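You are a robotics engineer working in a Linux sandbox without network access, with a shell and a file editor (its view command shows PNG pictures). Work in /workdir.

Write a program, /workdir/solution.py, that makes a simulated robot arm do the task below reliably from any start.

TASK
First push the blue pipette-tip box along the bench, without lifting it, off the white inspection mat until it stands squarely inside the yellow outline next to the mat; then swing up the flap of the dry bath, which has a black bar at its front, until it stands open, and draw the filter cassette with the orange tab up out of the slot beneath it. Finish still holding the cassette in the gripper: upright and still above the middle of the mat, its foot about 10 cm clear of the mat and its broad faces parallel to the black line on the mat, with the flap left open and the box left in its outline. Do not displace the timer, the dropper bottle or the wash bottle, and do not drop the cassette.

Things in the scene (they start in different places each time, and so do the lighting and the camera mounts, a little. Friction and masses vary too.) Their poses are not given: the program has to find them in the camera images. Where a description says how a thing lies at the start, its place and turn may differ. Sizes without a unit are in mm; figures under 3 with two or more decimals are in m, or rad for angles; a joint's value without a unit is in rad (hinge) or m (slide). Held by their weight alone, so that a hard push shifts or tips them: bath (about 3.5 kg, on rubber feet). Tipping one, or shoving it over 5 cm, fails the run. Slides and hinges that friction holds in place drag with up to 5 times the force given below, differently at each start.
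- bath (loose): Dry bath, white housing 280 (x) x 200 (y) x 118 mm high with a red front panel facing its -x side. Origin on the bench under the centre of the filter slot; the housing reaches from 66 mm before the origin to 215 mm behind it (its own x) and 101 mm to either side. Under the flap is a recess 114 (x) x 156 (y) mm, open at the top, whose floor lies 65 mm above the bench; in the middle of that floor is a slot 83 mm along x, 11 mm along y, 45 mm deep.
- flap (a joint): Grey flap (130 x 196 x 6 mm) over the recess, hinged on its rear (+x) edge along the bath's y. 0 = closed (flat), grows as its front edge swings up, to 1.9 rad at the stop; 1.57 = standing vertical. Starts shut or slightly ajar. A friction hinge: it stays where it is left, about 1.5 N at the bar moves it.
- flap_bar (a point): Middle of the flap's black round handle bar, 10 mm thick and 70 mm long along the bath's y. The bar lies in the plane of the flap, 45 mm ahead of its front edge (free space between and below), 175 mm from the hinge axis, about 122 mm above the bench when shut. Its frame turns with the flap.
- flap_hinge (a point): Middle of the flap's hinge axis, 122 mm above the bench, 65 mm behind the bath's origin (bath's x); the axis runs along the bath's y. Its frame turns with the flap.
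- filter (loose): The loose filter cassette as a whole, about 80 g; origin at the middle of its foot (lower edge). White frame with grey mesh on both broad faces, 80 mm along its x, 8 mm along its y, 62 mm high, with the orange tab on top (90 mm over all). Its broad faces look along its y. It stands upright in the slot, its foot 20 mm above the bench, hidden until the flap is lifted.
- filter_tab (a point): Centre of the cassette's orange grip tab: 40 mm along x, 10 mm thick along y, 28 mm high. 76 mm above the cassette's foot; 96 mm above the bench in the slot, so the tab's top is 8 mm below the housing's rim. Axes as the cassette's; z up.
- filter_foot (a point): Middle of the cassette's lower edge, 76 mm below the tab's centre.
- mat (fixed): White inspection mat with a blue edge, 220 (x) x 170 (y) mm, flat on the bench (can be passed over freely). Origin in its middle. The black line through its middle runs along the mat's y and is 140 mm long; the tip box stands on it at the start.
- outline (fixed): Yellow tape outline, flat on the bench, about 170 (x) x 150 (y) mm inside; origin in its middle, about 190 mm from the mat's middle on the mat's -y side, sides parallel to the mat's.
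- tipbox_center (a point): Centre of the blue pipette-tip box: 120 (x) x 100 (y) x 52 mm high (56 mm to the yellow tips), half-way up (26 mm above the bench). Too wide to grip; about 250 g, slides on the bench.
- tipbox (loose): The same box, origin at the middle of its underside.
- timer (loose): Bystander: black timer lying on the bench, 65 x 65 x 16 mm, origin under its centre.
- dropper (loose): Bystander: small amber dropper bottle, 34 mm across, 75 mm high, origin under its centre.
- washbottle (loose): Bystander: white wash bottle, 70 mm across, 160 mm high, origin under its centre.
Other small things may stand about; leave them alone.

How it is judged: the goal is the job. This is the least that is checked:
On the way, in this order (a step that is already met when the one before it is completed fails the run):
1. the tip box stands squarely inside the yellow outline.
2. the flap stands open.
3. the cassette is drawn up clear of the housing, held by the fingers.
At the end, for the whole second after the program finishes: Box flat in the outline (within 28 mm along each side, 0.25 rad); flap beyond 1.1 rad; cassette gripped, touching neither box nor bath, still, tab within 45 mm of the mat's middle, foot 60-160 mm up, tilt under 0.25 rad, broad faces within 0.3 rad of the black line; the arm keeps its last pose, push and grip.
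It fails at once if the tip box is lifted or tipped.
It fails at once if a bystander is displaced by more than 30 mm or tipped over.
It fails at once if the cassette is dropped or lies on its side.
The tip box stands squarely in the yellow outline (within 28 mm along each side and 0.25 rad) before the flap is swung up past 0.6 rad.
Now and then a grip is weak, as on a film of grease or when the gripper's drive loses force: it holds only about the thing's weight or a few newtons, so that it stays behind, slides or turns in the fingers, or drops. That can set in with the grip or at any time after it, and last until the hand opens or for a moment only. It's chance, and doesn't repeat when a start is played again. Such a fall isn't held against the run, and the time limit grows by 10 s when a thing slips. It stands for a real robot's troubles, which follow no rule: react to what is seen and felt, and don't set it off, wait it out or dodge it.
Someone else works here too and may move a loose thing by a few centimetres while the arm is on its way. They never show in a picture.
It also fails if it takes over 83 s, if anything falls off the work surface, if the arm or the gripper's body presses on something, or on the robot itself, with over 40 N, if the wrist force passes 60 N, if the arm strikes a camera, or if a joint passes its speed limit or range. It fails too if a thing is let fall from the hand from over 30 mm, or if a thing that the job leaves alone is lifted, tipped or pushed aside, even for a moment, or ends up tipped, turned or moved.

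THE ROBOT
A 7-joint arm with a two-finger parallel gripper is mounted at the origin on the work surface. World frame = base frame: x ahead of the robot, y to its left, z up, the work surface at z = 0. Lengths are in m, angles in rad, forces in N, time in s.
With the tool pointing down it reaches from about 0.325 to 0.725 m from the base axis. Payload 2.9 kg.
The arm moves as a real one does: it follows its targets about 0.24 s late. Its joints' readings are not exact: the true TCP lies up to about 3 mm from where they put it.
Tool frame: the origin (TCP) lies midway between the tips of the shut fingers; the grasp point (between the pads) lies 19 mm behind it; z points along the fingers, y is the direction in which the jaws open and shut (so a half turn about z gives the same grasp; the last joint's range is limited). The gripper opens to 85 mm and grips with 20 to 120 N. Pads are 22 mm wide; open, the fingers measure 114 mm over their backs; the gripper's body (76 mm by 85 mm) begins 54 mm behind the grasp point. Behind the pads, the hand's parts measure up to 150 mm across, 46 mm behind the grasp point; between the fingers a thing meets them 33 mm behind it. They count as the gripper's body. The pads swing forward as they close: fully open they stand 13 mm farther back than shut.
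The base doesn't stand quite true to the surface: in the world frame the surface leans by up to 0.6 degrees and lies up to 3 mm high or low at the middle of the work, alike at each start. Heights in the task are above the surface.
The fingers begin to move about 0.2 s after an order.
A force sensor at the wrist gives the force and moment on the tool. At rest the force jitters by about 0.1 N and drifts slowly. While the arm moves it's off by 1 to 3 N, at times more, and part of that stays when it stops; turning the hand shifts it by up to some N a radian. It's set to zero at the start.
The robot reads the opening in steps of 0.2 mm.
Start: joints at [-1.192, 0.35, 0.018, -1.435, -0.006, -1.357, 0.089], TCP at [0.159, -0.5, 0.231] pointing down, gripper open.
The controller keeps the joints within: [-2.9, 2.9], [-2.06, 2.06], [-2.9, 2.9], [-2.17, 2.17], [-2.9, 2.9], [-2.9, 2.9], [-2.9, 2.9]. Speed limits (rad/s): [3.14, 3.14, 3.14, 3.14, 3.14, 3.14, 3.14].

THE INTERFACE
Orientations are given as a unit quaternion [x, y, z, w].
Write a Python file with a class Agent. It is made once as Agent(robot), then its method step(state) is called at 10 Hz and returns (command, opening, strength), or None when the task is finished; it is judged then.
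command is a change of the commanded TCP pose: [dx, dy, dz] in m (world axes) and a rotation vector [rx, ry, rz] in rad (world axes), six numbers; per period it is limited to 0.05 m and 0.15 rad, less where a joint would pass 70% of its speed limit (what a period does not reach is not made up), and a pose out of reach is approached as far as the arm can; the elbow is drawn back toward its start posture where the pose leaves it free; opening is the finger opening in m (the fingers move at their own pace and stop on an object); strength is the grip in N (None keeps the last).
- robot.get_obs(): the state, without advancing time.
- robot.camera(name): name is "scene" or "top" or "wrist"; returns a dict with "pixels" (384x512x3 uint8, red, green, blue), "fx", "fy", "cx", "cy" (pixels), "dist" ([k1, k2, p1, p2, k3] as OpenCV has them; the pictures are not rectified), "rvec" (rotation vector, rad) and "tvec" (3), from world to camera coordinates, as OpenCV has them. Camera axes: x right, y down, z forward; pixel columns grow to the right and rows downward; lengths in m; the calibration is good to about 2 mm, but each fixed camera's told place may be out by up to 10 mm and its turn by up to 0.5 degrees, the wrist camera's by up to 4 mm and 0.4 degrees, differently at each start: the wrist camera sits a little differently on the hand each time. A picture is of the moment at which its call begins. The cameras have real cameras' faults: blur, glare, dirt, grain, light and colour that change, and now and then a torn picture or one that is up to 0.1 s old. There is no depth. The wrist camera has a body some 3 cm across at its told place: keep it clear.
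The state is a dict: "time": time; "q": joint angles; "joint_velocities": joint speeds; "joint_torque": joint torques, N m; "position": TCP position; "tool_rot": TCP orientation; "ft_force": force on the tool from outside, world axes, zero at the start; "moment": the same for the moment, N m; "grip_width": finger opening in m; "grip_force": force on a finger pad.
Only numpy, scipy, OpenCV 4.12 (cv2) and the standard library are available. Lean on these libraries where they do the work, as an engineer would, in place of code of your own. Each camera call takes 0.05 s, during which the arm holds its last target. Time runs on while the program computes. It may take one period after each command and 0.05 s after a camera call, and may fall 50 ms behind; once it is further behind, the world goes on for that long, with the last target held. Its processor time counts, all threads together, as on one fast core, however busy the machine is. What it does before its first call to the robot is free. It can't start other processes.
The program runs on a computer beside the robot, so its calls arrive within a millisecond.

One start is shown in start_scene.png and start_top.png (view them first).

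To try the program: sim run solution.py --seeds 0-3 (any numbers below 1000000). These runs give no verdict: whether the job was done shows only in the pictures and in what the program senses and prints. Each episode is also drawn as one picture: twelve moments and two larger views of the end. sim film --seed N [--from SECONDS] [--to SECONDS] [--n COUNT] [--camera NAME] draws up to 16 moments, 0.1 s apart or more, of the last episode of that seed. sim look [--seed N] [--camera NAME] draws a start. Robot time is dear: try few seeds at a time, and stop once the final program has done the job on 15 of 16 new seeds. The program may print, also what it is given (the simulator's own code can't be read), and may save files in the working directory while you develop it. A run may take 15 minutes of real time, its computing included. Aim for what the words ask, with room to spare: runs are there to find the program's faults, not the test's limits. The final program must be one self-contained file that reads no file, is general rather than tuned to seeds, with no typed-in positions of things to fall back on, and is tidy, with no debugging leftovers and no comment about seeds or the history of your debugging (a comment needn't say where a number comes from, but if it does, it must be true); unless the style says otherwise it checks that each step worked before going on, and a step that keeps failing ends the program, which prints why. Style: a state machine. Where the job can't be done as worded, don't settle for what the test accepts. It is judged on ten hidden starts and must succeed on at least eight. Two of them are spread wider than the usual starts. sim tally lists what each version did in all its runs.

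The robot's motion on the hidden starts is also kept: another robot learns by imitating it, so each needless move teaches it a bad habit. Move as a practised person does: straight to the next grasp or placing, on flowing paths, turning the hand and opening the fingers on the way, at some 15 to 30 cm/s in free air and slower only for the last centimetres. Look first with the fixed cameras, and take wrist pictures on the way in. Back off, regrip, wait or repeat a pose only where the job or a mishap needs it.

View /workdir/start_scene.png

View /workdir/start_top.png

```bash
cd /workdir; ls -la; sim --help; sim run --help; sim look --help; sim film --help; nproc; python3 -V; python3 -c "import matplotlib"
```

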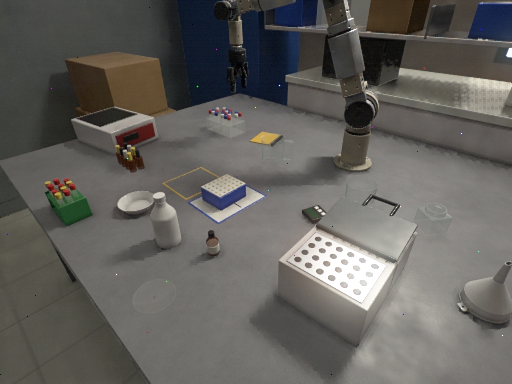

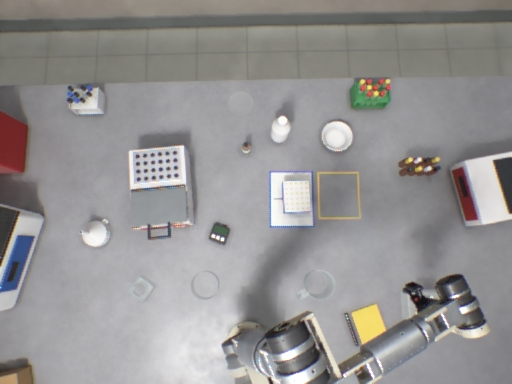

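```text
total 500
drwxr-xr-x  3 agent agent   4096 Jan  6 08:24 .
drwxr-xr-x 23 root  root    4096 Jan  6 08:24 ..
drwxr-xr-x  2 agent agent   4096 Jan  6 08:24 pics
-rw-r--r--  1 agent agent 264031 Jan  1  1970 start_scene.png
-rw-r--r--  1 agent agent 230343 Jan  1  1970 start_top.png
usage: sim [-h] {run,look,film,tally} ...

positional arguments:
  {run,look,film,tally}

options:
  -h, --help            show this help message and exit
usage: sim run [-h] [--seeds SEEDS] [--film] program

positional arguments:
  program

options:
  -h, --help     show this help message and exit
  --seeds SEEDS
  --film
usage: sim look [-h] [--seed SEED] [--camera CAMERA]

options:
  -h, --help       show this help message and exit
  --seed SEED
  --camera CAMERA
usage: sim film [-h] [--seed SEED] [--from START] [--to STOP] [--n N]
                [--camera CAMERA]

options:
  -h, --help       show this help message and exit
  --seed SEED
  --from START
  --to STOP
  --n N
  --camera CAMERA
4
Python 3.13.15
Traceback (most recent call last):
  File "<string>", line 1, in <module>
    import matplotlib
ModuleNotFoundError: No module named 'matplotlib'
```

```bash
cd /workdir; for s in 0 1 2 3 4 5; do sim look --seed $s --camera top; done; sim look --seed 0 --camera wrist;  sim look --seed 0; ls pics; sim tally
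```

```text
picture: /workdir/pics/look_1.png
picture: /workdir/pics/look_2.png
picture: /workdir/pics/look_3.png
picture: /workdir/pics/look_4.png
picture: /workdir/pics/look_5.png
picture: /workdir/pics/look_6.png
picture: /workdir/pics/look_7.png
picture: /workdir/pics/look_8.png
look_1.png
look_2.png
look_3.png
look_4.png
look_5.png
look_6.png
look_7.png
look_8.png
no runs yet
```

```bash
cd /workdir; python3 -c "
import cv2,numpy as np
im=[cv2.imread(f'pics/look_{i}.png') for i in range(1,9)]
print([i.shape for i in im])
cv2.imwrite('m.png',np.vstack([np.hstack(im[0:3]),np.hstack(im[3:6])]))"
```

View /workdir/m.png

View /workdir/pics/look_7.png

```text
[(384, 512, 3), (384, 512, 3), (384, 512, 3), (384, 512, 3), (384, 512, 3), (384, 512, 3), (384, 512, 3), (384, 512, 3)]
```

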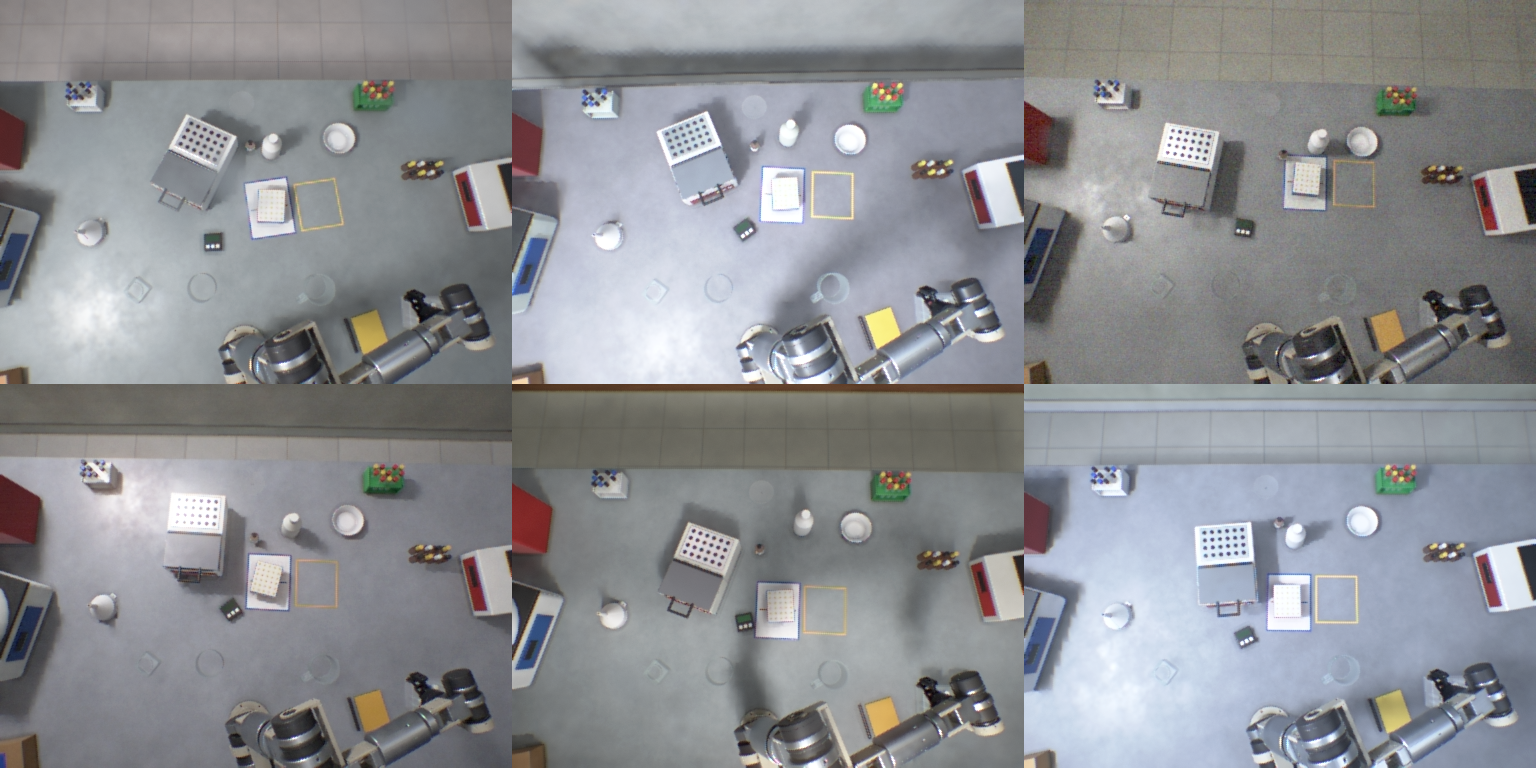

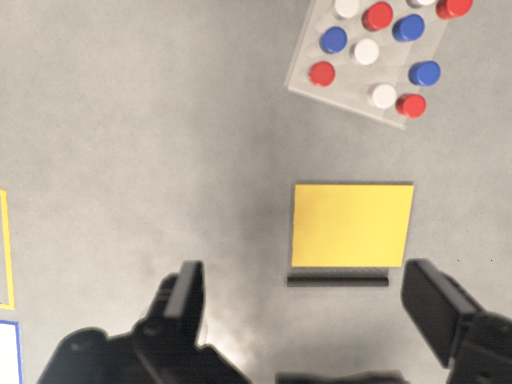

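```bash
cd /workdir; mkdir -p data; cat > cap.py <<'E'
import numpy as np, pickle, os, glob
class Agent:
    def __init__(s, robot): s.r=robot
    def step(s, st):
        d={'st':st}
        for c in ['top','scene','wrist']:
            d[c]=[s.r.camera(c) for _ in range(2)]
        n=len(glob.glob('/workdir/data/cap_*.pkl'))
        pickle.dump(d,open(f'/workdir/data/cap_{n}_{os.getpid()}.pkl','wb'))
        print(n,os.getpid(),st)
        for c in ['top','scene','wrist']: print({k:v for k,v in d[c][0].items() if k!='pixels'})
        return None
E
time sim run cap.py --seeds 0-1; ls data
```

```text
seed 0: ran (1.6 s)
  peaks (forces smoothed over 0.04 s; joint_speed as a share of its limit): {'wrist_N': 0.26, 'joint_speed': 0.0}
  printed:
    0 1373 {'time': 0.0, 'q': array([-1.19630895e+00,  3.49813767e-01,  2.21656051e-02, -1.44132947e+00,
           -1.03316380e-03, -1.35567279e+00,  9.07188846e-02]), 'joint_velocities': array([-0.00798313, -0.00202236, -0.00581353, -0.00027348, -0.00189904,
            0.00550015,  0.00015484]), 'joint_torque': array([-9.29229224e-02, -3.54298518e+01, -1.40268110e+00,  1.23219024e+01,
           -1.17251703e+00, -9.33560505e-02,  1.01691594e-02]), 'position': array([ 0.15964862, -0.4979615 ,  0.22827888]), 'tool_rot': array([ 8.06268203e-01, -5.91535395e-01, -5.02445159e-04, -4.14840656e-03]), 'ft_force': array([0., 0., 0.]), 'moment': array([-0.00140651, -0.00090978, -0.00211562]), 'grip_force': 0.0, 'grip_width': 0.08537399999999999}
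    {'fx': 347.288, 'fy': 346.856, 'cx': 252.36399999999998, 'cy': 193.084, 'dist': array([-0.05518,  0.06231, -0.00017,  0.00153, -0.02112]), 'rvec': array([ 2.13554804, -2.15571421,  0.17697773]), 'tvec': array([-0.0241943 ,  0.55614913,  1.2335657 ])}
    {'fx': 305.84000000000003, 'fy': 305.84000000000003, 'cx': 257.65999999999997, 'cy': 196.94, 'dist': array([0., 0., 0., 0., 0.]), 'rvec': array([ 0.95661468,  2.30828505, -1.20431274]), 'tvec': array([ 0.3796865 , -0.12068219,  1.28191052])}
    {'fx': 349.09866666666665, 'fy': 350.1333333333333, 'cx': 255.5, 'cy': 191.5, 'dist': array([-0.07777,  0.055  ,  0.     ,  0.     ,  0.     ]), 'rvec': array([-0.46683169,  3.02616703,  0.47977159]), 'tvec': array([0.02262642, 0.45825097, 0.53755625])}
seed 1: ran (1.6 s)
  peaks (forces smoothed over 0.04 s; joint_speed as a share of its limit): {'wrist_N': 0.26, 'joint_speed': 0.0}
  printed:
    1 1374 {'time': 0.0, 'q': array([-1.19630515e+00,  3.49817251e-01,  2.21603029e-02, -1.44133325e+00,
           -1.03208980e-03, -1.35566274e+00,  9.07113698e-02]), 'joint_velocities': array([-0.0074559 , -0.0006834 ,  0.00106517,  0.00284557, -0.00144647,
            0.00276344,  0.00118777]), 'joint_torque': array([-9.14409863e-02, -3.54188248e+01, -1.39738001e+00,  1.23350288e+01,
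           -1.16269430e+00, -8.91209054e-02,  9.99650600e-03]), 'position': array([ 0.15964886, -0.49796276,  0.22827576]), 'tool_rot': array([ 8.06270002e-01, -5.91532950e-01, -5.01428717e-04, -4.14740212e-03]), 'ft_force': array([0., 0., 0.]), 'moment': array([ 0.00208771, -0.00477659,  0.0014132 ]), 'grip_force': 0.0, 'grip_width': 0.08537399999999999}
    {'fx': 347.288, 'fy': 346.856, 'cx': 252.36399999999998, 'cy': 193.084, 'dist': array([-0.05518,  0.06231, -0.00017,  0.00153, -0.02112]), 'rvec': array([ 2.11733479, -2.15996874,  0.177822  ]), 'tvec': array([2.82820286e-05, 5.45324112e-01, 1.25164596e+00])}
    {'fx': 305.84000000000003, 'fy': 305.84000000000003, 'cx': 257.65999999999997, 'cy': 196.94, 'dist': array([0., 0., 0., 0., 0.]), 'rvec': array([ 0.9852893 ,  2.27291483, -1.21350587]), 'tvec': array([ 0.36899454, -0.13331878,  1.25939863])}
    {'fx': 349.09866666666665, 'fy': 350.1333333333333, 'cx': 255.5, 'cy': 191.5, 'dist': array([-0.07777,  0.055  ,  0.     ,  0.     ,  0.     ]), 'rvec': array([-0.46683169,  3.02616703,  0.47977159]), 'tvec': array([0.02262849, 0.45825141, 0.53755539])}
2 run
cap_0_1373.pkl
cap_1_1374.pkl

real	0m8.132s
user	0m0.024s
sys	0m0.024s
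```

```bash
cd /workdir; sim run cap.py --seeds 2-13 >/dev/null; ls data; cat > util.py <<'E'
import numpy as np, pickle, glob, cv2
from scipy.spatial.transform import Rotation as R
def load(n): return pickle.load(open(glob.glob(f'/workdir/data/cap_{n}_*.pkl')[0],'rb'))
def proj(c,P):
    K=np.array([[c['fx'],0,c['cx']],[0,c['fy'],c['cy']],[0,0,1]])
    return cv2.projectPoints(np.asarray(P,float).reshape(-1,3),c['rvec'],c['tvec'],K,c['dist'])[0].reshape(-1,2)
def ortho(c,z,x0=0.2,x1=0.9,y0=-0.45,y1=0.65,res=0.002):
    xs=np.arange(x1,x0,-res); ys=np.arange(y1,y0,-res)
    X,Y=np.meshgrid(xs,ys,indexing='ij')
    uv=proj(c,np.stack([X,Y,0*X+z],-1)).reshape(*X.shape,2).astype(np.float32)
    return cv2.remap(c['pixels'],uv[...,0],uv[...,1],cv2.INTER_CUBIC)[...,::-1]
def grid(ims,n):
    ims=list(ims)
    while len(ims)%n: ims.append(ims[0]*0)
    return np.vstack([np.hstack(ims[i:i+n]) for i in range(0,len(ims),n)])
E
python3 -c "
from util import *
d=load(0)
for k in ['top','scene','wrist']:
    c=d[k][0]; Rm=R.from_rotvec(c['rvec']).as_matrix(); print(k,-Rm.T@c['tvec'],Rm)
Rt=R.from_quat(d['st']['tool_rot']).as_matrix(); print(Rt)
print('cam in tool',Rt.T@(-Rm.T@c['tvec']-d['st']['position']), Rt.T@Rm.T)
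cv2.imwrite('m.png',grid([ortho(load(i)['top'][0],0) for i in range(12)],3))
cv2.imwrite('m2.png',grid([load(i)['scene'][0]['pixels'][...,::-1] for i in range(12)],3))
"
```

View /workdir/m.png

View /workdir/m2.png

```text
cap_0_1373.pkl
cap_10_4604.pkl
cap_11_4611.pkl
cap_12_4607.pkl
cap_13_4610.pkl
cap_1_1374.pkl
cap_2_2025.pkl
cap_3_2027.pkl
cap_4_2026.pkl
cap_5_2029.pkl
cap_6_3337.pkl
cap_7_3343.pkl
cap_8_3340.pkl
cap_9_3346.pkl
top [ 0.35949288 -0.01560781  1.30464279] [[-0.01012372 -0.99990483  0.00937221]
 [-0.98804507  0.00856086 -0.15392745]
 [ 0.15383257 -0.01081848 -0.9880377 ]]
scene [1.06979687 0.51541308 0.62602286] [[-0.70317319  0.71095112  0.00979593]
 [ 0.39867979  0.40565105 -0.82249721]
 [-0.58872904 -0.57445255 -0.56868478]]
wrist [ 0.20054698 -0.56771855  0.37006646] [[-0.95375196 -0.3005471  -0.00535175]
 [-0.28746423  0.90674124  0.30852008]
 [-0.08787216  0.29579007 -0.95120278]]
[[ 0.30017125 -0.95387653  0.00409765]
 [-0.95386819 -0.30013734  0.00728388]
 [-0.00571807 -0.00609503 -0.99996508]]
cam in tool [ 0.07800479 -0.01893949 -0.14212314] [[ 4.23999915e-04 -9.52964263e-01 -3.03082388e-01]
 [ 9.99999632e-01  1.78040729e-04  8.39155677e-04]
 [-7.45724362e-04 -3.03082632e-01  9.52963988e-01]]
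```

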